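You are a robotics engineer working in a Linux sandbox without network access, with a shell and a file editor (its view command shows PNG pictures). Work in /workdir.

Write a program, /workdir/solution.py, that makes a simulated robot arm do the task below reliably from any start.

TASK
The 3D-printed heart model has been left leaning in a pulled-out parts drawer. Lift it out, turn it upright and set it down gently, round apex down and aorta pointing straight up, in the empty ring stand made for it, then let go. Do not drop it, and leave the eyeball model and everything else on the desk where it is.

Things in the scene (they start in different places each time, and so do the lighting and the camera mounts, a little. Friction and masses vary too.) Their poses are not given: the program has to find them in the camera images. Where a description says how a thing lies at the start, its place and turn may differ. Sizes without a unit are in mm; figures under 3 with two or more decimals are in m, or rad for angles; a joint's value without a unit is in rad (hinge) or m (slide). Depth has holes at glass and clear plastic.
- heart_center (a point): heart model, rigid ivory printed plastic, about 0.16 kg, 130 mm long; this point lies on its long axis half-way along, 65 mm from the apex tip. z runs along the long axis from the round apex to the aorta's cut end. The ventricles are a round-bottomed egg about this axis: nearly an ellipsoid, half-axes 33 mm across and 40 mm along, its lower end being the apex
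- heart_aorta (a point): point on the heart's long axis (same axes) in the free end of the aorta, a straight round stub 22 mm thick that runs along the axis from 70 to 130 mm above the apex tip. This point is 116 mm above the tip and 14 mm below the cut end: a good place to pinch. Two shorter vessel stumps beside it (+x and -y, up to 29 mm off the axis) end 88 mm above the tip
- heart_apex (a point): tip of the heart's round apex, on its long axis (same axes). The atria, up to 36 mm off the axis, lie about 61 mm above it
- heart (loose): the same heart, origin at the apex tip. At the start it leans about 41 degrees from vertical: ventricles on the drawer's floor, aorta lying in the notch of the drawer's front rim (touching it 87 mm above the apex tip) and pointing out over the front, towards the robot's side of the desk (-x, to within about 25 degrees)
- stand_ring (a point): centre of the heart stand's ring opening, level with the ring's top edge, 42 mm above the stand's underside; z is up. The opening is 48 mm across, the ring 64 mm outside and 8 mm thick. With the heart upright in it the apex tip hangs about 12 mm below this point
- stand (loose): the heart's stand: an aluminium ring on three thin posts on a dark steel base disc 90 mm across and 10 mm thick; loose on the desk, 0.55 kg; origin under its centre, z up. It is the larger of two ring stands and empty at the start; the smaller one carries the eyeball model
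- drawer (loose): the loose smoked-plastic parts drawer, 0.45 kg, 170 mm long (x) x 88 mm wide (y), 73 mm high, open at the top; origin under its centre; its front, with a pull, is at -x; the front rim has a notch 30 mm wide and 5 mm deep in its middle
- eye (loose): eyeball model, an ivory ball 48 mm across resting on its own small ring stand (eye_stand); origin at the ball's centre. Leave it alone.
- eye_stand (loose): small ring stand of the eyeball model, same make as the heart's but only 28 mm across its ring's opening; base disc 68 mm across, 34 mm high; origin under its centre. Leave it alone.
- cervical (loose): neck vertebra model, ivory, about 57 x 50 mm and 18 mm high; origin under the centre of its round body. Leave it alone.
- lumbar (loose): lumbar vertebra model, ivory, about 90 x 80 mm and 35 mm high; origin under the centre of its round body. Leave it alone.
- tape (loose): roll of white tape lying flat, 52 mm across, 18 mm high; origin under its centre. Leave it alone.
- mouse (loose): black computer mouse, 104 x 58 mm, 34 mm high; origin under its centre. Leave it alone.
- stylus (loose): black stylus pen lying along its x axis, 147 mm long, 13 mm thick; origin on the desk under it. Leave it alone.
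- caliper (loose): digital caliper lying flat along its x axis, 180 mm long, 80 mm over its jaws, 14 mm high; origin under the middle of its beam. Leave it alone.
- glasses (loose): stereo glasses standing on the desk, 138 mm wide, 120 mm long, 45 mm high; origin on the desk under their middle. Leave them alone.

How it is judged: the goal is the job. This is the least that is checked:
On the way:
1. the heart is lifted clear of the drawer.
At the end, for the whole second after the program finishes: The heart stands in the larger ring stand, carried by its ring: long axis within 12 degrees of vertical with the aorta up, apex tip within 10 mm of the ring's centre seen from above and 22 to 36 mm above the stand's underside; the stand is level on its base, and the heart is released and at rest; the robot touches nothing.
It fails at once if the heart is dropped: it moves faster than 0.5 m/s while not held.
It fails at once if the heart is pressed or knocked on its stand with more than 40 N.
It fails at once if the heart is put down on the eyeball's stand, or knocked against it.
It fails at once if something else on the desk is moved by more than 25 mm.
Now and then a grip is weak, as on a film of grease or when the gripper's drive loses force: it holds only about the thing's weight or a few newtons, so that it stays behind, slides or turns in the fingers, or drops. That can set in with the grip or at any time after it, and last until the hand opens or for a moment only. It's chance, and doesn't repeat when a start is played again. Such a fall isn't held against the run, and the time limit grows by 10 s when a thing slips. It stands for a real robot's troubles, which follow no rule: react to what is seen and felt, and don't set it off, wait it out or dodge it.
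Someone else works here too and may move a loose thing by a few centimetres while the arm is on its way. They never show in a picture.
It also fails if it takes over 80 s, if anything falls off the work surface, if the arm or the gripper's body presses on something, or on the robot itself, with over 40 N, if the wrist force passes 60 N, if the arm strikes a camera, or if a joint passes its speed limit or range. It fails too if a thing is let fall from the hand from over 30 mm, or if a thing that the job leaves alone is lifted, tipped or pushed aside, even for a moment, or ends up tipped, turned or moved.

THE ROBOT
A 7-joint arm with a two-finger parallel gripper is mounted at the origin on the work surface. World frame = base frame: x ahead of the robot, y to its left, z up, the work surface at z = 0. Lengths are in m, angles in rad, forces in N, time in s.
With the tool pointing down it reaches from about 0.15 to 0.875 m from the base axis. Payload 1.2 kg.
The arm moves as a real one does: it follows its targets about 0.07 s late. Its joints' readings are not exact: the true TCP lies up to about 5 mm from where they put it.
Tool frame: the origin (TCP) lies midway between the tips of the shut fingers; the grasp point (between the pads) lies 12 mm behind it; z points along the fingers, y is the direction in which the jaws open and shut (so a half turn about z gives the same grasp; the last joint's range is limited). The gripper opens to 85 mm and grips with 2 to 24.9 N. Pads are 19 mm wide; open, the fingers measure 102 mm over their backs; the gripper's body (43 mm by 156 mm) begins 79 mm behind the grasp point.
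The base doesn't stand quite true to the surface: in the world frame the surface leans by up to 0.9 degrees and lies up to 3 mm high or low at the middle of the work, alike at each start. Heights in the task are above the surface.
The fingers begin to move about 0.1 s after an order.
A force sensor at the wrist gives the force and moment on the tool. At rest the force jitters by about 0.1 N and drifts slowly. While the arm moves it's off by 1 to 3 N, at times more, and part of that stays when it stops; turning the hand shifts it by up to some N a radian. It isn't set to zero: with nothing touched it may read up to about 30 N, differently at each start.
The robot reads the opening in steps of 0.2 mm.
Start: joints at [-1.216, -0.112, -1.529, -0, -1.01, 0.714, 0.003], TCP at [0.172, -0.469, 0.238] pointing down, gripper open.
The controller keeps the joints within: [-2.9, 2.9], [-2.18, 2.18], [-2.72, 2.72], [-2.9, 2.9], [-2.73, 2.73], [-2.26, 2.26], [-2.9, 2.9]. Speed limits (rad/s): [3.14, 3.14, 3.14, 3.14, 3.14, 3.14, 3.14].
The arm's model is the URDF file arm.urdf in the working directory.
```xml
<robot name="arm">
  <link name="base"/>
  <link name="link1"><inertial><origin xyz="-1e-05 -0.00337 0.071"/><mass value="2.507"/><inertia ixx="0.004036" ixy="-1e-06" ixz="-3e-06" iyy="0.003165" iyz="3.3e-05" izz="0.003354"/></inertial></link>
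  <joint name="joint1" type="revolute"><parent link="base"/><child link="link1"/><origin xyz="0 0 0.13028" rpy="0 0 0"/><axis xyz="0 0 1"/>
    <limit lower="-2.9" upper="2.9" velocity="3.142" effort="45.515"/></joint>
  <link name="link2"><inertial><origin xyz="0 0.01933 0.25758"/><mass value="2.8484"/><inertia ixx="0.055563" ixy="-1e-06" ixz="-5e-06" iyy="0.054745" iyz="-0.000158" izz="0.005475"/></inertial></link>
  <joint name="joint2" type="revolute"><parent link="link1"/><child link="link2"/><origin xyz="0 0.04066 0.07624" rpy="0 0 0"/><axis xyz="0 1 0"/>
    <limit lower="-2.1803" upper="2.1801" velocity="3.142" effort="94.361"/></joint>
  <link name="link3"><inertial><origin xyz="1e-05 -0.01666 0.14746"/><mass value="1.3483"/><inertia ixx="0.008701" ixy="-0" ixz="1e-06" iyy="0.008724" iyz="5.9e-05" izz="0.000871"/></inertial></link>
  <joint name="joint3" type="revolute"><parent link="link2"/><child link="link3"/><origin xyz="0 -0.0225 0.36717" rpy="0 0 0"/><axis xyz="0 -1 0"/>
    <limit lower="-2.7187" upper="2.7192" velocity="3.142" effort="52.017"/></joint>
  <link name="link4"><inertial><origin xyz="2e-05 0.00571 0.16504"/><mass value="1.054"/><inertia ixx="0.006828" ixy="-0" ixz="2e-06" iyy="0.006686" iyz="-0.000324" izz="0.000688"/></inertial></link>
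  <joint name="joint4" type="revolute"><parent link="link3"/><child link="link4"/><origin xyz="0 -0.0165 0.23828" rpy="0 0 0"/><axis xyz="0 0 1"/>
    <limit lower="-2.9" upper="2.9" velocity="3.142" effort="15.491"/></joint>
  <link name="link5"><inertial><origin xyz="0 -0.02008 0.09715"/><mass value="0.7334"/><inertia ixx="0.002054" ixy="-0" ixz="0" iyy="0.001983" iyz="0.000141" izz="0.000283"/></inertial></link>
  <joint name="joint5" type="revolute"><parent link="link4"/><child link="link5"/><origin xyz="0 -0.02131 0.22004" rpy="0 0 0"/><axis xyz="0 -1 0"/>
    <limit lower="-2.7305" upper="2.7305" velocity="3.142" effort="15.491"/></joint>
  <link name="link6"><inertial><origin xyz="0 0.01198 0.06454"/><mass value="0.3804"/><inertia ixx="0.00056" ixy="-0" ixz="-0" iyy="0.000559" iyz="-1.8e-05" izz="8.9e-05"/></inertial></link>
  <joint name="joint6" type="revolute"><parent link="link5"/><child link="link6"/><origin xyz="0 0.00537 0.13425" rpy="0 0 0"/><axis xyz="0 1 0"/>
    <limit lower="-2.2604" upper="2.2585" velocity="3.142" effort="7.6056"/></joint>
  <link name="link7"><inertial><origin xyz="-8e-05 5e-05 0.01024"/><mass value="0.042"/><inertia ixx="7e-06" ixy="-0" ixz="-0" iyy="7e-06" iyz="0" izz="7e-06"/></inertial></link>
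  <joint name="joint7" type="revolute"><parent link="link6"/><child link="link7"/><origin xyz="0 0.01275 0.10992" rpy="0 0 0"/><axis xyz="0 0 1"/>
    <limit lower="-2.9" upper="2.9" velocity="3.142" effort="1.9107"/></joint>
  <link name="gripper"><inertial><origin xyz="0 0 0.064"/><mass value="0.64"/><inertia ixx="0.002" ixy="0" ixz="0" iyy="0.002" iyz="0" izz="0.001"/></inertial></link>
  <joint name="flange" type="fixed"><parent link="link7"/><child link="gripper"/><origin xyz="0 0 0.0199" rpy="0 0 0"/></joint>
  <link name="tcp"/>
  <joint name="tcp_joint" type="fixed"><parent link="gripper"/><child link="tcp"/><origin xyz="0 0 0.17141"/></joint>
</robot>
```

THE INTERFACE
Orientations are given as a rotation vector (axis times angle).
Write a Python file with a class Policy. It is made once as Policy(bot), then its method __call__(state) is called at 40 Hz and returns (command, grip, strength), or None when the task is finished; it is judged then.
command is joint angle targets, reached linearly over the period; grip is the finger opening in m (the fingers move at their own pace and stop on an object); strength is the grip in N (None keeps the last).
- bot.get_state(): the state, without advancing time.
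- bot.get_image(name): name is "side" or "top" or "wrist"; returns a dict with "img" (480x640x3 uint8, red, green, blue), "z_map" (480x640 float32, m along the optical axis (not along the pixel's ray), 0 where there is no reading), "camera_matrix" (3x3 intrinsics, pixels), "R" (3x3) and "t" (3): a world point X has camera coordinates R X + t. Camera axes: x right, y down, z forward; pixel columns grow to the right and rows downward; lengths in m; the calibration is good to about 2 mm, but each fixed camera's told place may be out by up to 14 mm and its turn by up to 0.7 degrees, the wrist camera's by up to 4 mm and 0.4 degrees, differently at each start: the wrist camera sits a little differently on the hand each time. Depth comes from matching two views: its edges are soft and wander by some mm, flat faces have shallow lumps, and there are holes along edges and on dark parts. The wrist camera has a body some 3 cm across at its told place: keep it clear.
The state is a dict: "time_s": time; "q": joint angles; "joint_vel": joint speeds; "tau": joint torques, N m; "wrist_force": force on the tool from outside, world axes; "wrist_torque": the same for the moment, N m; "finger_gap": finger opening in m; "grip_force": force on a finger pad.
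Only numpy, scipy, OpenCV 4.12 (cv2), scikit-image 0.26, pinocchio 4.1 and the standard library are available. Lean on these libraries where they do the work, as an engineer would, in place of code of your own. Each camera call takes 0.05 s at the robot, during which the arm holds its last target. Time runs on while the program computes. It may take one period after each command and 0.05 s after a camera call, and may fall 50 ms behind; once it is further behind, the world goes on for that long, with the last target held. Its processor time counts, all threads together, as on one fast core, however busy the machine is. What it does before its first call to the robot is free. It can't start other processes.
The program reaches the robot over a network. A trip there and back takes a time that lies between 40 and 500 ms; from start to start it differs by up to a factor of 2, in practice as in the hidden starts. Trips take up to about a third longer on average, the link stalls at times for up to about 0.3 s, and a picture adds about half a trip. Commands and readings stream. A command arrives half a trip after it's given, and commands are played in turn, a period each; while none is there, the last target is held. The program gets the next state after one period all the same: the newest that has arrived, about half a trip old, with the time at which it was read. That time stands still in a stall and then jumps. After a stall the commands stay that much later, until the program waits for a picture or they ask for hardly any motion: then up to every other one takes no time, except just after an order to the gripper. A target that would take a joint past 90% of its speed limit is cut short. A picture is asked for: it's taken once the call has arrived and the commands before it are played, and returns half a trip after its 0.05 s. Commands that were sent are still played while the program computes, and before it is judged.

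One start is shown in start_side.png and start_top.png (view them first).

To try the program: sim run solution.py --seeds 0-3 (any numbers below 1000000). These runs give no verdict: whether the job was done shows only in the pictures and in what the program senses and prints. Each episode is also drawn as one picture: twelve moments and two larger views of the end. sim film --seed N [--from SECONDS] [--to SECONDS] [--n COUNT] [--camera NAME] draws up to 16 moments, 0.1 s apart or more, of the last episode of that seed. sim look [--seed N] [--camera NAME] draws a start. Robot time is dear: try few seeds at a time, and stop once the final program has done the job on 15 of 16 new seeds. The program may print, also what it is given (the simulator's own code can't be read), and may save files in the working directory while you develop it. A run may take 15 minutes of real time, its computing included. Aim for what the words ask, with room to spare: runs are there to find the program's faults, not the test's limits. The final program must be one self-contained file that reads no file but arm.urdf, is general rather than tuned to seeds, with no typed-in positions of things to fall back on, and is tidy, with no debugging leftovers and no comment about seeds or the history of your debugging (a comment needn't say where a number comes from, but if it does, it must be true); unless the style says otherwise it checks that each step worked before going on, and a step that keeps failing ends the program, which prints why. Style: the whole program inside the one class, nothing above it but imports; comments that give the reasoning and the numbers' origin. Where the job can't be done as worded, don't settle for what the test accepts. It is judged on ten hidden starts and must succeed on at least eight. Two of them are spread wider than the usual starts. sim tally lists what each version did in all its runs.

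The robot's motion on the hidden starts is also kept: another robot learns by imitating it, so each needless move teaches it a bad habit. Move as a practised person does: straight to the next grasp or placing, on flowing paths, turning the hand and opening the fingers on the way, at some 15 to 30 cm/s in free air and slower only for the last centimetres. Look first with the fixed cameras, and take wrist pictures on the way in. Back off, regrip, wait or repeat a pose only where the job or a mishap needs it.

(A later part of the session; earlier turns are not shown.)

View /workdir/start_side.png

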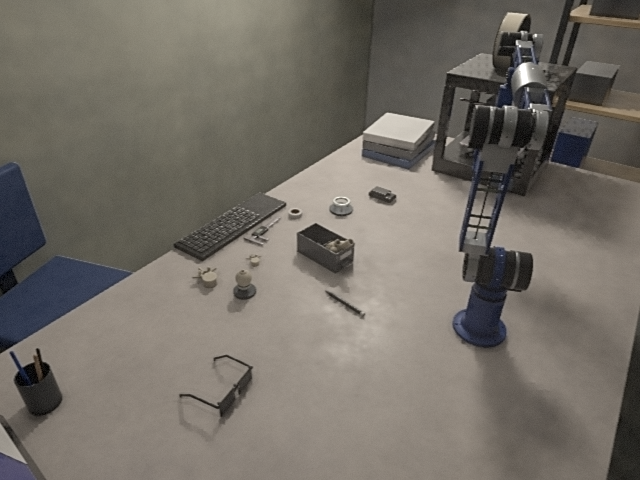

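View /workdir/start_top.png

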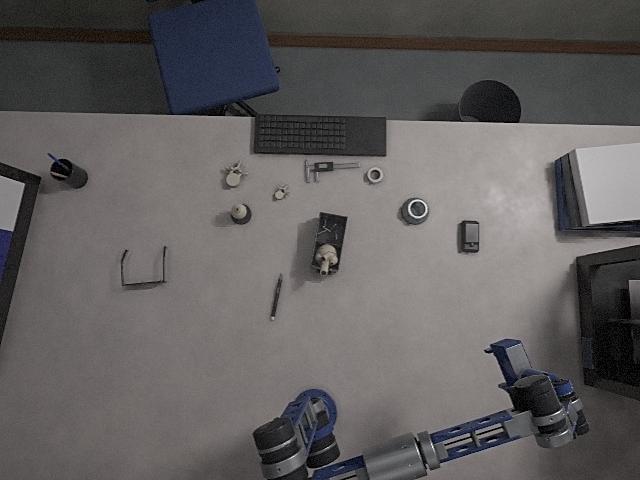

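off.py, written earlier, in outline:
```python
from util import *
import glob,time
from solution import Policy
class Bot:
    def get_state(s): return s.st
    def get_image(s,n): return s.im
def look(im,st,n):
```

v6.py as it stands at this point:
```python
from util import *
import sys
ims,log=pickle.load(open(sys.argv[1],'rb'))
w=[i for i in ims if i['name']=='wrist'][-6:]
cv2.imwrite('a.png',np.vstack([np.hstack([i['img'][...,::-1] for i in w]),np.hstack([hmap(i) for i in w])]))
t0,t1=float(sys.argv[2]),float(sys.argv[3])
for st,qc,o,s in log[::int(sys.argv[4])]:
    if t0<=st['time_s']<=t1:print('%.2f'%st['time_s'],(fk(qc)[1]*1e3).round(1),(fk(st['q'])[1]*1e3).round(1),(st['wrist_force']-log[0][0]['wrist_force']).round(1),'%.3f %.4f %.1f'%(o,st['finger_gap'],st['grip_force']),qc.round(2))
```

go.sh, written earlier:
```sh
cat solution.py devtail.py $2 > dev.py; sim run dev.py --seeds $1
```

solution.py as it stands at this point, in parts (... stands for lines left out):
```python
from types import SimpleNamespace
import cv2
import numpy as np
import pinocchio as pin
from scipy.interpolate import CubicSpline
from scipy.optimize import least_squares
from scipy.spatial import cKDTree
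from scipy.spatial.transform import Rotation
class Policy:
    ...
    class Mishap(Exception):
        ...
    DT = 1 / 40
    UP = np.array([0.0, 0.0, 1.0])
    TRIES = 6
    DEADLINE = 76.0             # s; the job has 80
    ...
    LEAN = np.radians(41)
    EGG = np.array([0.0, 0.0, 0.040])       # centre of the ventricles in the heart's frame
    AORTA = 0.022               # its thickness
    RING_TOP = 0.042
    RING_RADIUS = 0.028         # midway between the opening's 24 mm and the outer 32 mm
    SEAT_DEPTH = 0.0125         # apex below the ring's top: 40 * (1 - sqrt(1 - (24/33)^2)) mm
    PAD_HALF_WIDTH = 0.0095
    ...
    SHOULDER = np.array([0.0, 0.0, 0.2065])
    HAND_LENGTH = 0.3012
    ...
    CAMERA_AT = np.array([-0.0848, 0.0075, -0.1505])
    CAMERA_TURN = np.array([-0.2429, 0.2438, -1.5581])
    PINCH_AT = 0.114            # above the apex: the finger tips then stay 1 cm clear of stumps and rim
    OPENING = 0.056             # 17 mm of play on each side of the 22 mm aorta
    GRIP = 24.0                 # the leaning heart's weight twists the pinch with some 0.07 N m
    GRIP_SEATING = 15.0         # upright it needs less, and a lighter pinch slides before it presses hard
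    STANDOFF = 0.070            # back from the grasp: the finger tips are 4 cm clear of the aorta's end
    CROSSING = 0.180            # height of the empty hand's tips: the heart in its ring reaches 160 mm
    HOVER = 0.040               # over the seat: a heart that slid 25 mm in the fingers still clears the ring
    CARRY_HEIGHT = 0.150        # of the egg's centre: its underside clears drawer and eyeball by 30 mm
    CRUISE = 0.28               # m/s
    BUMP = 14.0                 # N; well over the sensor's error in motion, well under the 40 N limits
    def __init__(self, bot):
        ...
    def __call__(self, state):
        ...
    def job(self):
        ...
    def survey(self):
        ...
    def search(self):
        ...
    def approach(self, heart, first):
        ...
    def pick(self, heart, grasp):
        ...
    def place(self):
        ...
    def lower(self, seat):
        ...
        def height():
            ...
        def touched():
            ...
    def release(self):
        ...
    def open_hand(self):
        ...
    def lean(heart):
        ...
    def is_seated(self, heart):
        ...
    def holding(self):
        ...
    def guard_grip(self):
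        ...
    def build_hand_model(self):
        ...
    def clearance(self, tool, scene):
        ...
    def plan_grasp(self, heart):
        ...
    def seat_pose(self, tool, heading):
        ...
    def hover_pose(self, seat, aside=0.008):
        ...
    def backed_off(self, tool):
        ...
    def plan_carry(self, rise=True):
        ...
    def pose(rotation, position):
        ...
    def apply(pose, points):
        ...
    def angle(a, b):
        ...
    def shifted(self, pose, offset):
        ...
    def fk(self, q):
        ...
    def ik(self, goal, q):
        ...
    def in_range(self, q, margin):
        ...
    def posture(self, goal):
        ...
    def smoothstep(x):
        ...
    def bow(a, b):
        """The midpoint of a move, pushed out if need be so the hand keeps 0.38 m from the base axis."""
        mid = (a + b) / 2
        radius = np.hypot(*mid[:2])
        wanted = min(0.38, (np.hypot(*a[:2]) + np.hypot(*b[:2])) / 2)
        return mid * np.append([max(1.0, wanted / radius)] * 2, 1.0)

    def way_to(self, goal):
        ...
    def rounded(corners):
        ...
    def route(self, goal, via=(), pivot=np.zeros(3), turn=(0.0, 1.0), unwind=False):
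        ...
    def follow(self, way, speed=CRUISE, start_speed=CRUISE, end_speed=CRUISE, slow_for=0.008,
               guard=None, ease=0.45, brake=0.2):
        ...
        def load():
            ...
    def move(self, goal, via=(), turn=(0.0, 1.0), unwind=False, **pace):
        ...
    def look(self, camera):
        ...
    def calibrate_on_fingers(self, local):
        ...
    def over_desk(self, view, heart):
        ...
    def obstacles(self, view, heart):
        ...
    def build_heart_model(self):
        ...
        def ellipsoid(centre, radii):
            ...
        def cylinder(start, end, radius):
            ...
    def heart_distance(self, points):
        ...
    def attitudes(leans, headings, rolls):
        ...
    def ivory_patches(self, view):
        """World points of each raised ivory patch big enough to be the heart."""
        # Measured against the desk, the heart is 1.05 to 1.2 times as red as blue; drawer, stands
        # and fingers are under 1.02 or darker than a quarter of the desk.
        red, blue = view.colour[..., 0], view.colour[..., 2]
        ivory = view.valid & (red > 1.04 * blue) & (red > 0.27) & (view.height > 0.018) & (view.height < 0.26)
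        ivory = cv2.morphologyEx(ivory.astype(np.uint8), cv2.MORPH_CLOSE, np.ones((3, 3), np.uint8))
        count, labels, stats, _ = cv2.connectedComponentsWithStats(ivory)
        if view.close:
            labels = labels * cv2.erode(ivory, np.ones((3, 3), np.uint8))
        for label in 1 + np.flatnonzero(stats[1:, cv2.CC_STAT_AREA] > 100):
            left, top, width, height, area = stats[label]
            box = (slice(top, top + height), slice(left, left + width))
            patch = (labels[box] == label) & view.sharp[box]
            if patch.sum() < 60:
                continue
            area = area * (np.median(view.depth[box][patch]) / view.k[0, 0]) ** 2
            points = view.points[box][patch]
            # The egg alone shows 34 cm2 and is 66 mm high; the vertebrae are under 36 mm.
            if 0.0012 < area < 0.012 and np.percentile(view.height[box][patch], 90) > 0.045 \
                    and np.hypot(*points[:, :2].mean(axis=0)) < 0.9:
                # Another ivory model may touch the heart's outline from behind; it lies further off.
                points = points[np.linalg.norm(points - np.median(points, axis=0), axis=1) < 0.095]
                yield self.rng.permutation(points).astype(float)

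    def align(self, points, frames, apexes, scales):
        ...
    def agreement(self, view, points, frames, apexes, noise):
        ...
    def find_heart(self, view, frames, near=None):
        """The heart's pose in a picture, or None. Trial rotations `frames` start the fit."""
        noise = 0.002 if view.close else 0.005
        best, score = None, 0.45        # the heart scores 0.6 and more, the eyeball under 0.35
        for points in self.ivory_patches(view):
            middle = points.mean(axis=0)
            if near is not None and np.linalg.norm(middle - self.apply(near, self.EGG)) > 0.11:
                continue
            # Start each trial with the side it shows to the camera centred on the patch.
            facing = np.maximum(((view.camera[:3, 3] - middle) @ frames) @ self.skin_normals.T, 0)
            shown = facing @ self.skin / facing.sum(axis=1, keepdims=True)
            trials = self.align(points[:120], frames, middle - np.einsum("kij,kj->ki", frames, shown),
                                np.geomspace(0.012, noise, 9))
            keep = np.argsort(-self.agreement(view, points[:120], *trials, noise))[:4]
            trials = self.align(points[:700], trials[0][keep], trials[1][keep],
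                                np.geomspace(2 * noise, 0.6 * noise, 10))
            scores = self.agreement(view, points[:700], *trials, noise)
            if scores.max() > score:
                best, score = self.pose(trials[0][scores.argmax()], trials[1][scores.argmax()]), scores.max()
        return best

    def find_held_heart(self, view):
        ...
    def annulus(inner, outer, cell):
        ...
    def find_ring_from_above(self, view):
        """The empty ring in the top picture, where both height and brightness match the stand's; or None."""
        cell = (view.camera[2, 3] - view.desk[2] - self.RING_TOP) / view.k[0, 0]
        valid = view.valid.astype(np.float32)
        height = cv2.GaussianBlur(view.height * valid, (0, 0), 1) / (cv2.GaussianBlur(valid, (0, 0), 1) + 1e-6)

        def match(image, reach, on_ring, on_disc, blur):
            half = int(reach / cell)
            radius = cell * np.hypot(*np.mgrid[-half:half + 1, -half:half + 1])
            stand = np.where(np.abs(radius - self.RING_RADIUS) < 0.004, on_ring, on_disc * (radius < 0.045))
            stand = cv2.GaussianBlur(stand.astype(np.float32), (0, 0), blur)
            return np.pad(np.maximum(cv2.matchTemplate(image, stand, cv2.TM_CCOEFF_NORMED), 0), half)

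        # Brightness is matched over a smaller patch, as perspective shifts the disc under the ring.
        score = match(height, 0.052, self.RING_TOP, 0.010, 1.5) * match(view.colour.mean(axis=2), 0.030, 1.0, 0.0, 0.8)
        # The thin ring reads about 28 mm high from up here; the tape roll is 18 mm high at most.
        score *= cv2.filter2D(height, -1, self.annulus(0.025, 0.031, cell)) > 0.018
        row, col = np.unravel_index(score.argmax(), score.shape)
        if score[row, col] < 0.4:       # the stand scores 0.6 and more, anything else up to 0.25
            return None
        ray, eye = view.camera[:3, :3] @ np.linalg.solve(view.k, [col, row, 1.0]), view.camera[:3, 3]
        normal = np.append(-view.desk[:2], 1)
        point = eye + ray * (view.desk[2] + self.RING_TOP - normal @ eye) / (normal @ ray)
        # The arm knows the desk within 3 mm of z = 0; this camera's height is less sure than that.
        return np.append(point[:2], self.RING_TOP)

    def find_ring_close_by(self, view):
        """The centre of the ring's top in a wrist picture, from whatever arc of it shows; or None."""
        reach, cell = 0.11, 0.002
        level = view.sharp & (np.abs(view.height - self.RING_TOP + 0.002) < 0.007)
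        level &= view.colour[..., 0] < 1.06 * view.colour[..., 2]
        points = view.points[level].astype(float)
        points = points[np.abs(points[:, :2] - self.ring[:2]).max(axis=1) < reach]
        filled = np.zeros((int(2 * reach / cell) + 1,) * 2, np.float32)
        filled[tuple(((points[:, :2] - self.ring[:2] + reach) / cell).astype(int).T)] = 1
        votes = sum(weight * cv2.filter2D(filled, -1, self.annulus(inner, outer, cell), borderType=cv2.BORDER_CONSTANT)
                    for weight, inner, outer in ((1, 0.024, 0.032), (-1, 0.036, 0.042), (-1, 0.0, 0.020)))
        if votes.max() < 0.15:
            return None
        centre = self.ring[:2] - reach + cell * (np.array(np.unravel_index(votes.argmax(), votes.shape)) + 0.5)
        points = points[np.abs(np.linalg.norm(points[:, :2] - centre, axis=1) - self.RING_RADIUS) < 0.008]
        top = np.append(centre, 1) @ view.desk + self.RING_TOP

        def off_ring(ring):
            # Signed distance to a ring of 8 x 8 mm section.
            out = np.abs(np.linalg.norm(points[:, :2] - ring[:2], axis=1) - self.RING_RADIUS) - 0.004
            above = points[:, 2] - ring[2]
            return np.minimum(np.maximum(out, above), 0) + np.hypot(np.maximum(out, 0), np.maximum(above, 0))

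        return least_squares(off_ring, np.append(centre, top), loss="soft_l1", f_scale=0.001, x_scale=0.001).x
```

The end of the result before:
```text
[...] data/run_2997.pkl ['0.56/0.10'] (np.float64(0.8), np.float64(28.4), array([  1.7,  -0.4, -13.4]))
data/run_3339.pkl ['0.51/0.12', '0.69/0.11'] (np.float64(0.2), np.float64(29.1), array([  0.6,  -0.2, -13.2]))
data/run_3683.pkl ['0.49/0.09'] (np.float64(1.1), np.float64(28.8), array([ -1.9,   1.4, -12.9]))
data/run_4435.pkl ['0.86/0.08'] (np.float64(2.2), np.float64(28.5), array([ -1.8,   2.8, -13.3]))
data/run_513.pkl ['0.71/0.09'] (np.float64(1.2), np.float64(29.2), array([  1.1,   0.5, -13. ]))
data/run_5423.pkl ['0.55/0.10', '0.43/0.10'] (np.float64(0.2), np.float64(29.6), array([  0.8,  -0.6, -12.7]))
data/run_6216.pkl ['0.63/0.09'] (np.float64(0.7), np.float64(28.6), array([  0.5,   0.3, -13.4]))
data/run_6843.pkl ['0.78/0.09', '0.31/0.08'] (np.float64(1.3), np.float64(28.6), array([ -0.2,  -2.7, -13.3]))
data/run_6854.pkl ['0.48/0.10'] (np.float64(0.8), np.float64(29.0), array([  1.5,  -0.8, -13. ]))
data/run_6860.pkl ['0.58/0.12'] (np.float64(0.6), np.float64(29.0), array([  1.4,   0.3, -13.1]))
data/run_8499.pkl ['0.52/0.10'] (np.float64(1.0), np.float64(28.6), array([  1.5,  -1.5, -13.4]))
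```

```bash
cd /workdir; python - <<'E'
s=open('solution.py').read()
def rep(a,b):
    global s
    assert s.count(a)==1,a
    s=s.replace(a,b)
rep("if votes.max() < 0.15:","if votes.max() < 0.22:          # a half-hidden ring gets 0.3 and more, other things up to 0.15")
rep("count, labels, stats, _ =","_, labels, stats, _ =")
rep("# and fingers are under 1.02 or darker","# and fingers are mostly under 1.02 or darker")
rep("the heart scores 0.6 and more, the eyeball","the heart scores about 0.6 to 0.85, the eyeball")
rep("so the hand keeps 0.38 m from the base axis","to 0.38 m from the base axis, so the arm need not fold")
rep("the stand scores 0.6 and more, anything else up to 0.25","the stand scores 0.6 and more, anything else up to about 0.25")
open('solution.py','w').write(s)
E
cat > inj_after.py <<'E'
B2=Policy
class Policy(B2):
    def job(s):
        yield from B2.job(s)
        yield from s.move(s.shifted(s.fk(s.q),np.array([0,0,.04])))
        g=s.fk(s.rest_posture);yield from s.move(g,via=s.way_to(g),unwind=True);s.look('top')
E
sh go.sh 16-18 inj_after.py | tee out.txt
cat > v11.py <<'E'
from off import *
import re
rows=[]
for f in re.findall(r'data/run_\d+.pkl',open('out.txt').read()):
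    ims,log=pickle.load(open(f,'rb'));a,b_=ims[0],ims[-1];v=look(a,a['st'],'top');H=p.find_heart(v,p.attitudes([p.LEAN],12,1));r=p.find_ring_from_above(v)
    A,B=[cv2.GaussianBlur(i['img'].mean(2).astype('f'),(0,0),.7) for i in (a,b_)];d=-H[:2,2]/np.linalg.norm(H[:2,2])
    for name,X,h,mk in (('drawer',np.r_[H[:2,3]+d*.065,.04],20,None),('stand',r-[0,0,.035],20,1)):
        u,w=proj(a,X).round().astype(int);s=(slice(w-h,w+h),slice(u-h,u+h));M=np.ones((2*h,2*h),'uint8')
        if mk: u2,w2=proj(a,r+[0,0,.03]).round().astype(int);cv2.circle(M,(int(u2-u+h),int(w2-w+h)),15,0,-1)
        W=cv2.findTransformECC(A[s].copy(),B[s].copy(),np.eye(2,3,dtype='f'),cv2.MOTION_TRANSLATION,(3,100,1e-5),M,1)[1];print(f,name,W[:,2]*3.1,'mm')
    c=(slice(130,340),slice(140,520));rows.append(np.hstack([b_['img'][c][...,::-1],np.dstack([np.clip(128+2*(B-A),0,255)[c].astype('uint8')]*3)]))
cv2.imwrite('a.png',cv2.resize(np.vstack(rows),None,fx=2,fy=2))
E
python v11.py
```

View /workdir/a.png

```text
seed 16: ran (19.57 s, 0.07 s of it while the program computed)
  peaks (forces smoothed over 0.04 s; joint_speed as a share of its limit): {'wrist_N': 9.68, 'joint_speed': 0.32}; upsets: ['stand was moved 20 mm at 7.4 s']
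  printed:
      fit 0.77  fit 0.86  fit 0.83t 8.5 held: was [  0.  -0. -12.] [ 0.342 -0.    -0.94 ] now [  0.3  -0.2 -11.3] [ 0.342 -0.011 -0.939]
    t 8.5 ring [ 481.9 -348.8   43.9]
    The heart met something 5 mm early; lining up again.
      fit 0.87t 11.3 held: was [  0.3  -0.2 -11.3] [ 0.342 -0.011 -0.939] now [-2.7 -0.3 -6.2] [ 0.338  0.001 -0.941]
    t 11.3 ring [ 481.3 -350.3   43.7]
      fit 0.82Done: the heart stands in its ring, 0.8 degrees from upright.
    data/run_7555.pkl
seed 17: ran (17.83 s, 0.06 s of it while the program computed)
  peaks (forces smoothed over 0.04 s; joint_speed as a share of its limit): {'wrist_N': 6.33, 'joint_speed': 0.47}
  printed:
      fit 0.76  fit 0.83  fit 0.88t 8.4 held: was [ -0.  -0. -12.] [ 0.342  0.    -0.94 ] now [ -0.6  -0.1 -11.5] [ 0.338  0.006 -0.941]
    t 8.4 ring [569.    8.2  44.6]
      fit 0.81Done: the heart stands in its ring, 1.3 degrees from upright.
    data/run_17217.pkl
seed 18: ran (19.36 s, 0.05 s of it while the program computed)
  peaks (forces smoothed over 0.04 s; joint_speed as a share of its limit): {'wrist_N': 7.17, 'joint_speed': 0.39}; upsets: ['stand was moved 35 mm at 8.8 s']
  printed:
      fit 0.78  fit 0.83  fit 0.85t 9.4 held: was [  0.  -0. -12.] [ 0.342 -0.    -0.94 ] now [ -0.6  -0.4 -11.4] [ 0.347  0.006 -0.938]
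    t 9.4 ring [643.3  37.5  43.6]
      fit 0.83Done: the heart stands in its ring, 0.3 degrees from upright.
    data/run_7333.pkl
seed 16 drawn, picture: /workdir/pics/film_59_16.png
seed 17 drawn, picture: /workdir/pics/film_59_17.png
seed 18 drawn, picture: /workdir/pics/film_59_18.png
3 run
data/run_7555.pkl drawer [0.1651 1.5462] mm
data/run_7555.pkl stand [  3.0647 -19.5711] mm
data/run_17217.pkl drawer [0.2813 1.0953] mm
data/run_17217.pkl stand [-0.2318 -2.0815] mm
data/run_7333.pkl drawer [0.1138 1.0168] mm
Traceback (most recent call last):
  File "/workdir/v11.py", line 10, in <module>
    W=cv2.findTransformECC(A[s].copy(),B[s].copy(),np.eye(2,3,dtype='f'),cv2.MOTION_TRANSLATION,(3,100,1e-5),M,1)[1];print(f,name,W[:,2]*3.1,'mm')
      ~~~~~~~~~~~~~~~~~~~~^^^^^^^^^^^^^^^^^^^^^^^^^^^^^^^^^^^^^^^^^^^^^^^^^^^^^^^^^^^^^^^^^^^^^^^^^^^^^^^^^^^^^^^
cv2.error: OpenCV(4.12.0) /io/opencv/modules/video/src/ecc.cpp:589: error: (-7:Iterations do not converge) The algorithm stopped before its convergence. The correlation is going to be minimized. Images may be uncorrelated or non-overlapped in function 'findTransformECC'
```

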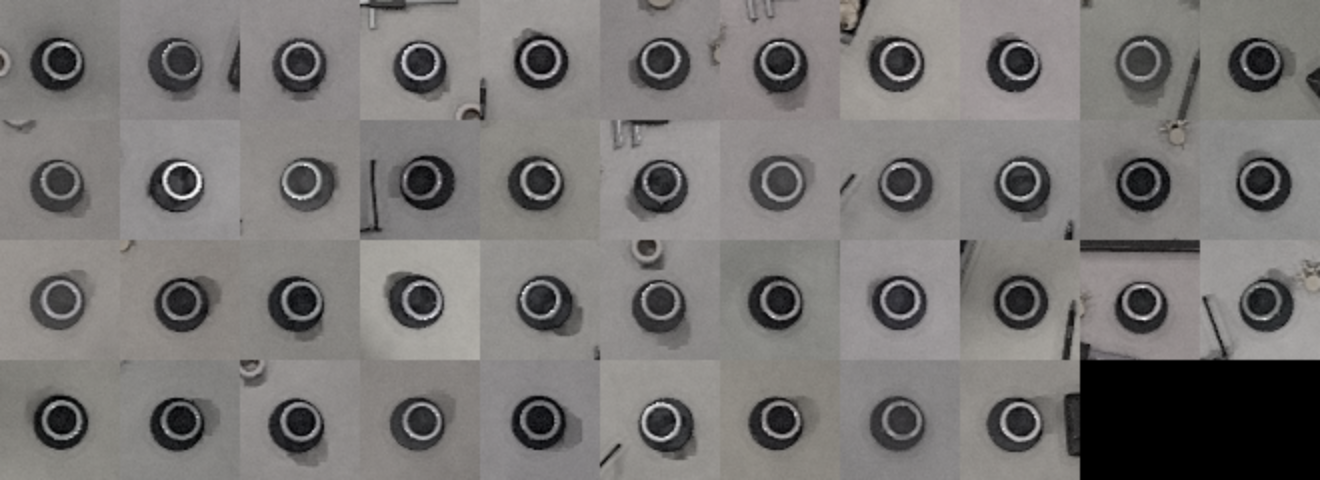

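```bash
cd /workdir; python v6.py data/run_7555.pkl 8.4 14 3 | cut -c1-92; sed -i "s/,('stand',r-\[0,0,.035\],20,1))/,)/" v11.py; python v11.py
```

View /workdir/a.png

```text
8.60 [ 450.1 -339.3  172.1] [ 450.  -340.2  172.9] [-0.1  0.4 -0.6] 0.000 0.0215 23.9 [-0.59
8.68 [ 451.5 -339.7  171.5] [ 449.3 -340.8  172.7] [-0.3 -0.2 -1.3] 0.000 0.0215 23.9 [-0.59
8.76 [ 454.8 -340.7  170. ] [ 449.5 -340.5  172.6] [ 0.1  0.  -1.1] 0.000 0.0215 23.9 [-0.59
8.82 [ 460.  -342.2  167.7] [ 449.3 -340.5  172.4] [ 0.4 -0.4 -1.1] 0.000 0.0215 14.2 [-0.58
8.91 [ 466.4 -344.   164.9] [ 449.1 -340.6  172.3] [ 0.3 -0.  -1.1] 0.000 0.0215 15.0 [-0.58
8.97 [ 472.1 -345.5  160.8] [ 449.  -340.4  172.2] [ 0.6  0.1 -1.2] 0.000 0.0215 15.0 [-0.58
9.05 [ 476.1 -346.6  155.7] [ 449.3 -340.6  171.2] [ 0.5  0.7 -1. ] 0.000 0.0215 15.0 [-0.57
9.13 [ 478.  -347.2  150.6] [ 451.8 -341.2  168.4] [-0.8  1.  -0.5] 0.000 0.0215 15.0 [-0.57
9.20 [ 478.5 -347.4  146.4] [ 456.2 -342.   165.9] [-0.9  0.2 -1.6] 0.000 0.0215 15.0 [-0.57
9.28 [ 478.6 -347.4  143.2] [ 463.2 -343.8  163.2] [-0.1 -1.1 -2.4] 0.000 0.0215 15.0 [-0.57
9.36 [ 478.6 -347.4  140.9] [ 470.2 -345.2  159. ] [-0.3 -0.3 -0.7] 0.000 0.0215 15.0 [-0.57
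9.43 [ 478.6 -347.4  139.1] [ 474.6 -345.7  154.8] [ 0.4  0.8 -1.5] 0.000 0.0215 15.0 [-0.57
9.50 [ 478.6 -347.4  137.8] [ 477.5 -345.   150.1] [-0.6 -0.3 -1.6] 0.000 0.0215 15.0 [-0.57
9.58 [ 478.6 -347.4  136.9] [ 480.2 -344.4  146.4] [ 0.6  1.  -0.7] 0.000 0.0217 10.4 [-0.57
9.65 [ 478.6 -347.4  136.1] [ 481.2 -346.   144.5] [ 0.2 -0.1 -1.6] 0.000 0.0215 15.0 [-0.57
9.73 [ 478.6 -347.4  135.6] [ 480.7 -347.4  142.8] [-0.7  0.4 -1.2] 0.000 0.0215 15.0 [-0.57
9.80 [ 478.6 -347.4  135.1] [ 479.6 -348.1  141.5] [ 0.3  0.8 -0.3] 0.000 0.0215 15.0 [-0.57
9.88 [ 478.6 -347.4  134.6] [ 478.7 -347.8  140.6] [0.8 1.3 2.7] 0.000 0.0215 15.0 [-0.57  0
9.96 [ 478.6 -347.4  134.2] [ 479.4 -346.5  139.8] [-0.4  0.9  3.5] 0.000 0.0215 15.0 [-0.57
10.03 [ 478.6 -347.4  133.7] [ 479.7 -346.1  139.6] [0.4 0.6 5.5] 0.000 0.0215 15.0 [-0.57  
10.10 [ 478.6 -347.4  133.7] [ 479.3 -346.5  139.6] [0.6 1.2 6.9] 0.000 0.0215 15.0 [-0.57  
10.18 [ 478.4 -347.4  134.6] [ 479.5 -346.3  139.6] [-0.1  0.6  7.2] 0.000 0.0215 15.0 [-0.5
10.25 [ 477.8 -347.2  138. ] [ 479.5 -346.4  139.6] [0.2 0.8 7.8] 0.000 0.0215 15.0 [-0.57  
10.32 [ 476.6 -346.8  144.6] [ 479.5 -346.4  139.5] [0.3 0.8 8.6] 0.000 0.0215 15.0 [-0.57  
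10.39 [ 474.8 -346.2  153.9] [ 479.5 -346.4  139.5] [0.4 0.9 9.2] 0.000 0.0215 24.0 [-0.57  
10.48 [ 473.1 -345.7  163.3] [ 479.5 -346.5  139.5] [0.3 0.9 9.4] 0.000 0.0214 24.0 [-0.57  
10.56 [ 471.8 -345.3  170.1] [ 479.5 -346.4  139.5] [0.2 0.9 9.1] 0.000 0.0214 24.0 [-0.57  
10.62 [ 471.2 -345.1  173.5] [ 479.3 -346.4  139.6] [0.6 0.1 5. ] 0.000 0.0214 24.0 [-0.57  
10.70 [ 471.  -345.   174.5] [ 479.  -346.5  140.7] [ 1.1 -0.7 -2.5] 0.000 0.0214 24.0 [-0.5
10.78 [ 471.  -345.   174.6] [ 475.2 -344.9  146.7] [-0.3  1.1 -1.4] 0.000 0.0214 24.0 [-0.5
11.34 [ 471.1 -345.1  174.5] [ 469.7 -346.3  173.9] [ 0.8  0.5 -1.8] 0.000 0.0214 24.0 [-0.5
11.43 [ 471.7 -345.3  173.7] [ 469.9 -346.2  174.1] [ 0.7  0.5 -1.6] 0.000 0.0214 24.0 [-0.5
11.50 [ 473.4 -345.9  171.4] [ 470.  -346.1  174.3] [-0.   0.1 -1.8] 0.000 0.0214 24.0 [-0.5
11.57 [ 475.7 -346.9  167.3] [ 470.3 -345.8  174.4] [ 0.5 -0.1 -1.2] 0.000 0.0214 24.0 [-0.5
11.64 [ 476.8 -347.7  161.5] [ 470.6 -345.5  174.5] [-0.   0.  -1.7] 0.000 0.0215 15.0 [-0.5
11.72 [ 477.1 -348.1  156.2] [ 470.9 -345.3  174.6] [ 0.2  0.  -1.5] 0.000 0.0215 15.0 [-0.5
11.79 [ 477.1 -348.3  151.9] [ 471.7 -345.4  174.7] [ 0.4  0.2 -1.9] 0.000 0.0215 15.0 [-0.5
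11.87 [ 477.2 -348.3  148.8] [ 473.6 -346.   174.3] [ 0.4 -0.3 -0.3] 0.000 0.0215 15.0 [-0.5
11.94 [ 477.2 -348.3  146.4] [ 476.5 -346.7  170.7] [ 0.4  1.1 -1.4] 0.000 0.0215 15.0 [-0.5
12.02 [ 477.2 -348.3  144.7] [ 478.6 -346.7  165.5] [-0.7  1.3 -0.7] 0.000 0.0215 15.0 [-0.5
12.10 [ 477.2 -348.3  143.4] [ 481.  -347.6  159.6] [ 1.2  0.7 -1.4] 0.000 0.0215 15.0 [-0.5
12.17 [ 477.2 -348.3  142.5] [ 480.  -347.3  155.1] [-0.6  0.8 -1.4] 0.000 0.0215 15.0 [-0.5
12.23 [ 477.2 -348.3  141.8] [ 479.4 -347.7  151.2] [-0.3  0.2 -0.9] 0.000 0.0215 15.0 [-0.5
12.32 [ 477.2 -348.3  141.2] [ 478.2 -348.3  147.7] [-0.6  0.3 -1. ] 0.000 0.0215 15.0 [-0.5
12.39 [ 477.2 -348.3  140.7] [ 477.3 -349.2  145.5] [-0.4 -0.6 -0.8] 0.000 0.0215 15.0 [-0.5
12.47 [ 477.2 -348.3  140.3] [ 476.8 -349.5  143.9] [-0.1 -0.4 -1.1] 0.000 0.0215 15.0 [-0.5
12.54 [ 477.2 -348.3  139.8] [ 476.9 -349.2  142.9] [ 0.2 -0.3 -0.9] 0.000 0.0215 15.0 [-0.5
12.62 [ 477.2 -348.3  139.4] [ 476.8 -349.   142.2] [-0.8  0.1 -1.3] 0.000 0.0215 15.0 [-0.5
12.69 [ 477.2 -348.3  138.9] [ 477.  -348.8  141.8] [ 0.4  0.3 -0.6] 0.000 0.0215 15.0 [-0.5
12.77 [ 477.2 -348.3  138.5] [ 477.4 -348.3  141.3] [ 0.7 -0.8 -0.9] 0.000 0.0215 15.0 [-0.5
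12.84 [ 477.2 -348.3  138. ] [ 477.9 -347.6  140.6] [-0.1 -0.2 -1.1] 0.000 0.0215 15.0 [-0.5
12.92 [ 477.2 -348.3  137.6] [ 478.3 -346.9  140.1] [-0.4  0.4 -0.2] 0.000 0.0215 15.0 [-0.5
12.99 [ 477.2 -348.3  137.1] [ 478.5 -346.7  140. ] [ 0.3 -0.2  1. ] 0.000 0.0215 15.0 [-0.5
13.07 [ 477.2 -348.3  136.7] [ 478.3 -346.9  139.9] [0.  0.2 1.7] 0.000 0.0215 15.0 [-0.58  
13.14 [ 477.2 -348.3  136.3] [ 478.2 -347.1  139.9] [0.4 0.2 2.9] 0.000 0.0215 15.0 [-0.58  
13.22 [ 477.2 -348.3  139.8] [ 478.3 -347.1  139.8] [0.2 0.  4.5] 0.000 0.0215 15.0 [-0.58  
13.29 [ 477.2 -348.3  140.3] [ 478.  -347.1  139.7] [0.5 0.5 5.1] 0.056 0.0215 15.0 [-0.58  
13.36 [ 477.2 -348.3  140.3] [ 477.8 -347.2  139.7] [0.8 0.5 6.2] 0.056 0.0215 15.0 [-0.58  
13.44 [ 477.2 -348.3  140.3] [ 477.7 -347.2  139.6] [1.7 0.8 7. ] 0.056 0.0215 15.0 [-0.58  
13.52 [ 477.2 -348.3  140.3] [ 477.7 -347.2  139.6] [1.5 0.7 7.5] 0.056 0.0215 15.0 [-0.58  
13.59 [ 477.2 -348.3  140.3] [ 477.6 -347.2  139.6] [1.5 0.6 6.7] 0.056 0.0215 15.0 [-0.58  
13.67 [ 477.2 -348.3  140.3] [ 477.7 -347.3  139.6] [1.6 0.6 6.2] 0.056 0.0215 15.0 [-0.58  
13.74 [ 477.2 -348.3  140.3] [ 477.  -347.5  138.6] [-0.1 -0.5  0.4] 0.056 0.0269 0.0 [-0.58
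13.82 [ 477.2 -348.3  140.4] [ 477.  -348.3  138.6] [ 0.5  0.2 -0. ] 0.056 0.0356 0.0 [-0.58
13.89 [ 477.5 -348.4  141.3] [ 476.2 -348.8  138.6] [0.4 0.  0. ] 0.056 0.0452 0.0 [-0.58  0
13.97 [ 478.5 -348.8  144.5] [ 475.5 -349.6  138.7] [-0.2 -0.5 -0. ] 0.056 0.0533 0.0 [-0.58
data/run_7555.pkl drawer [0.1651 1.5462] mm
data/run_17217.pkl drawer [0.2813 1.0953] mm
data/run_7333.pkl drawer [0.1138 1.0168] mm
```

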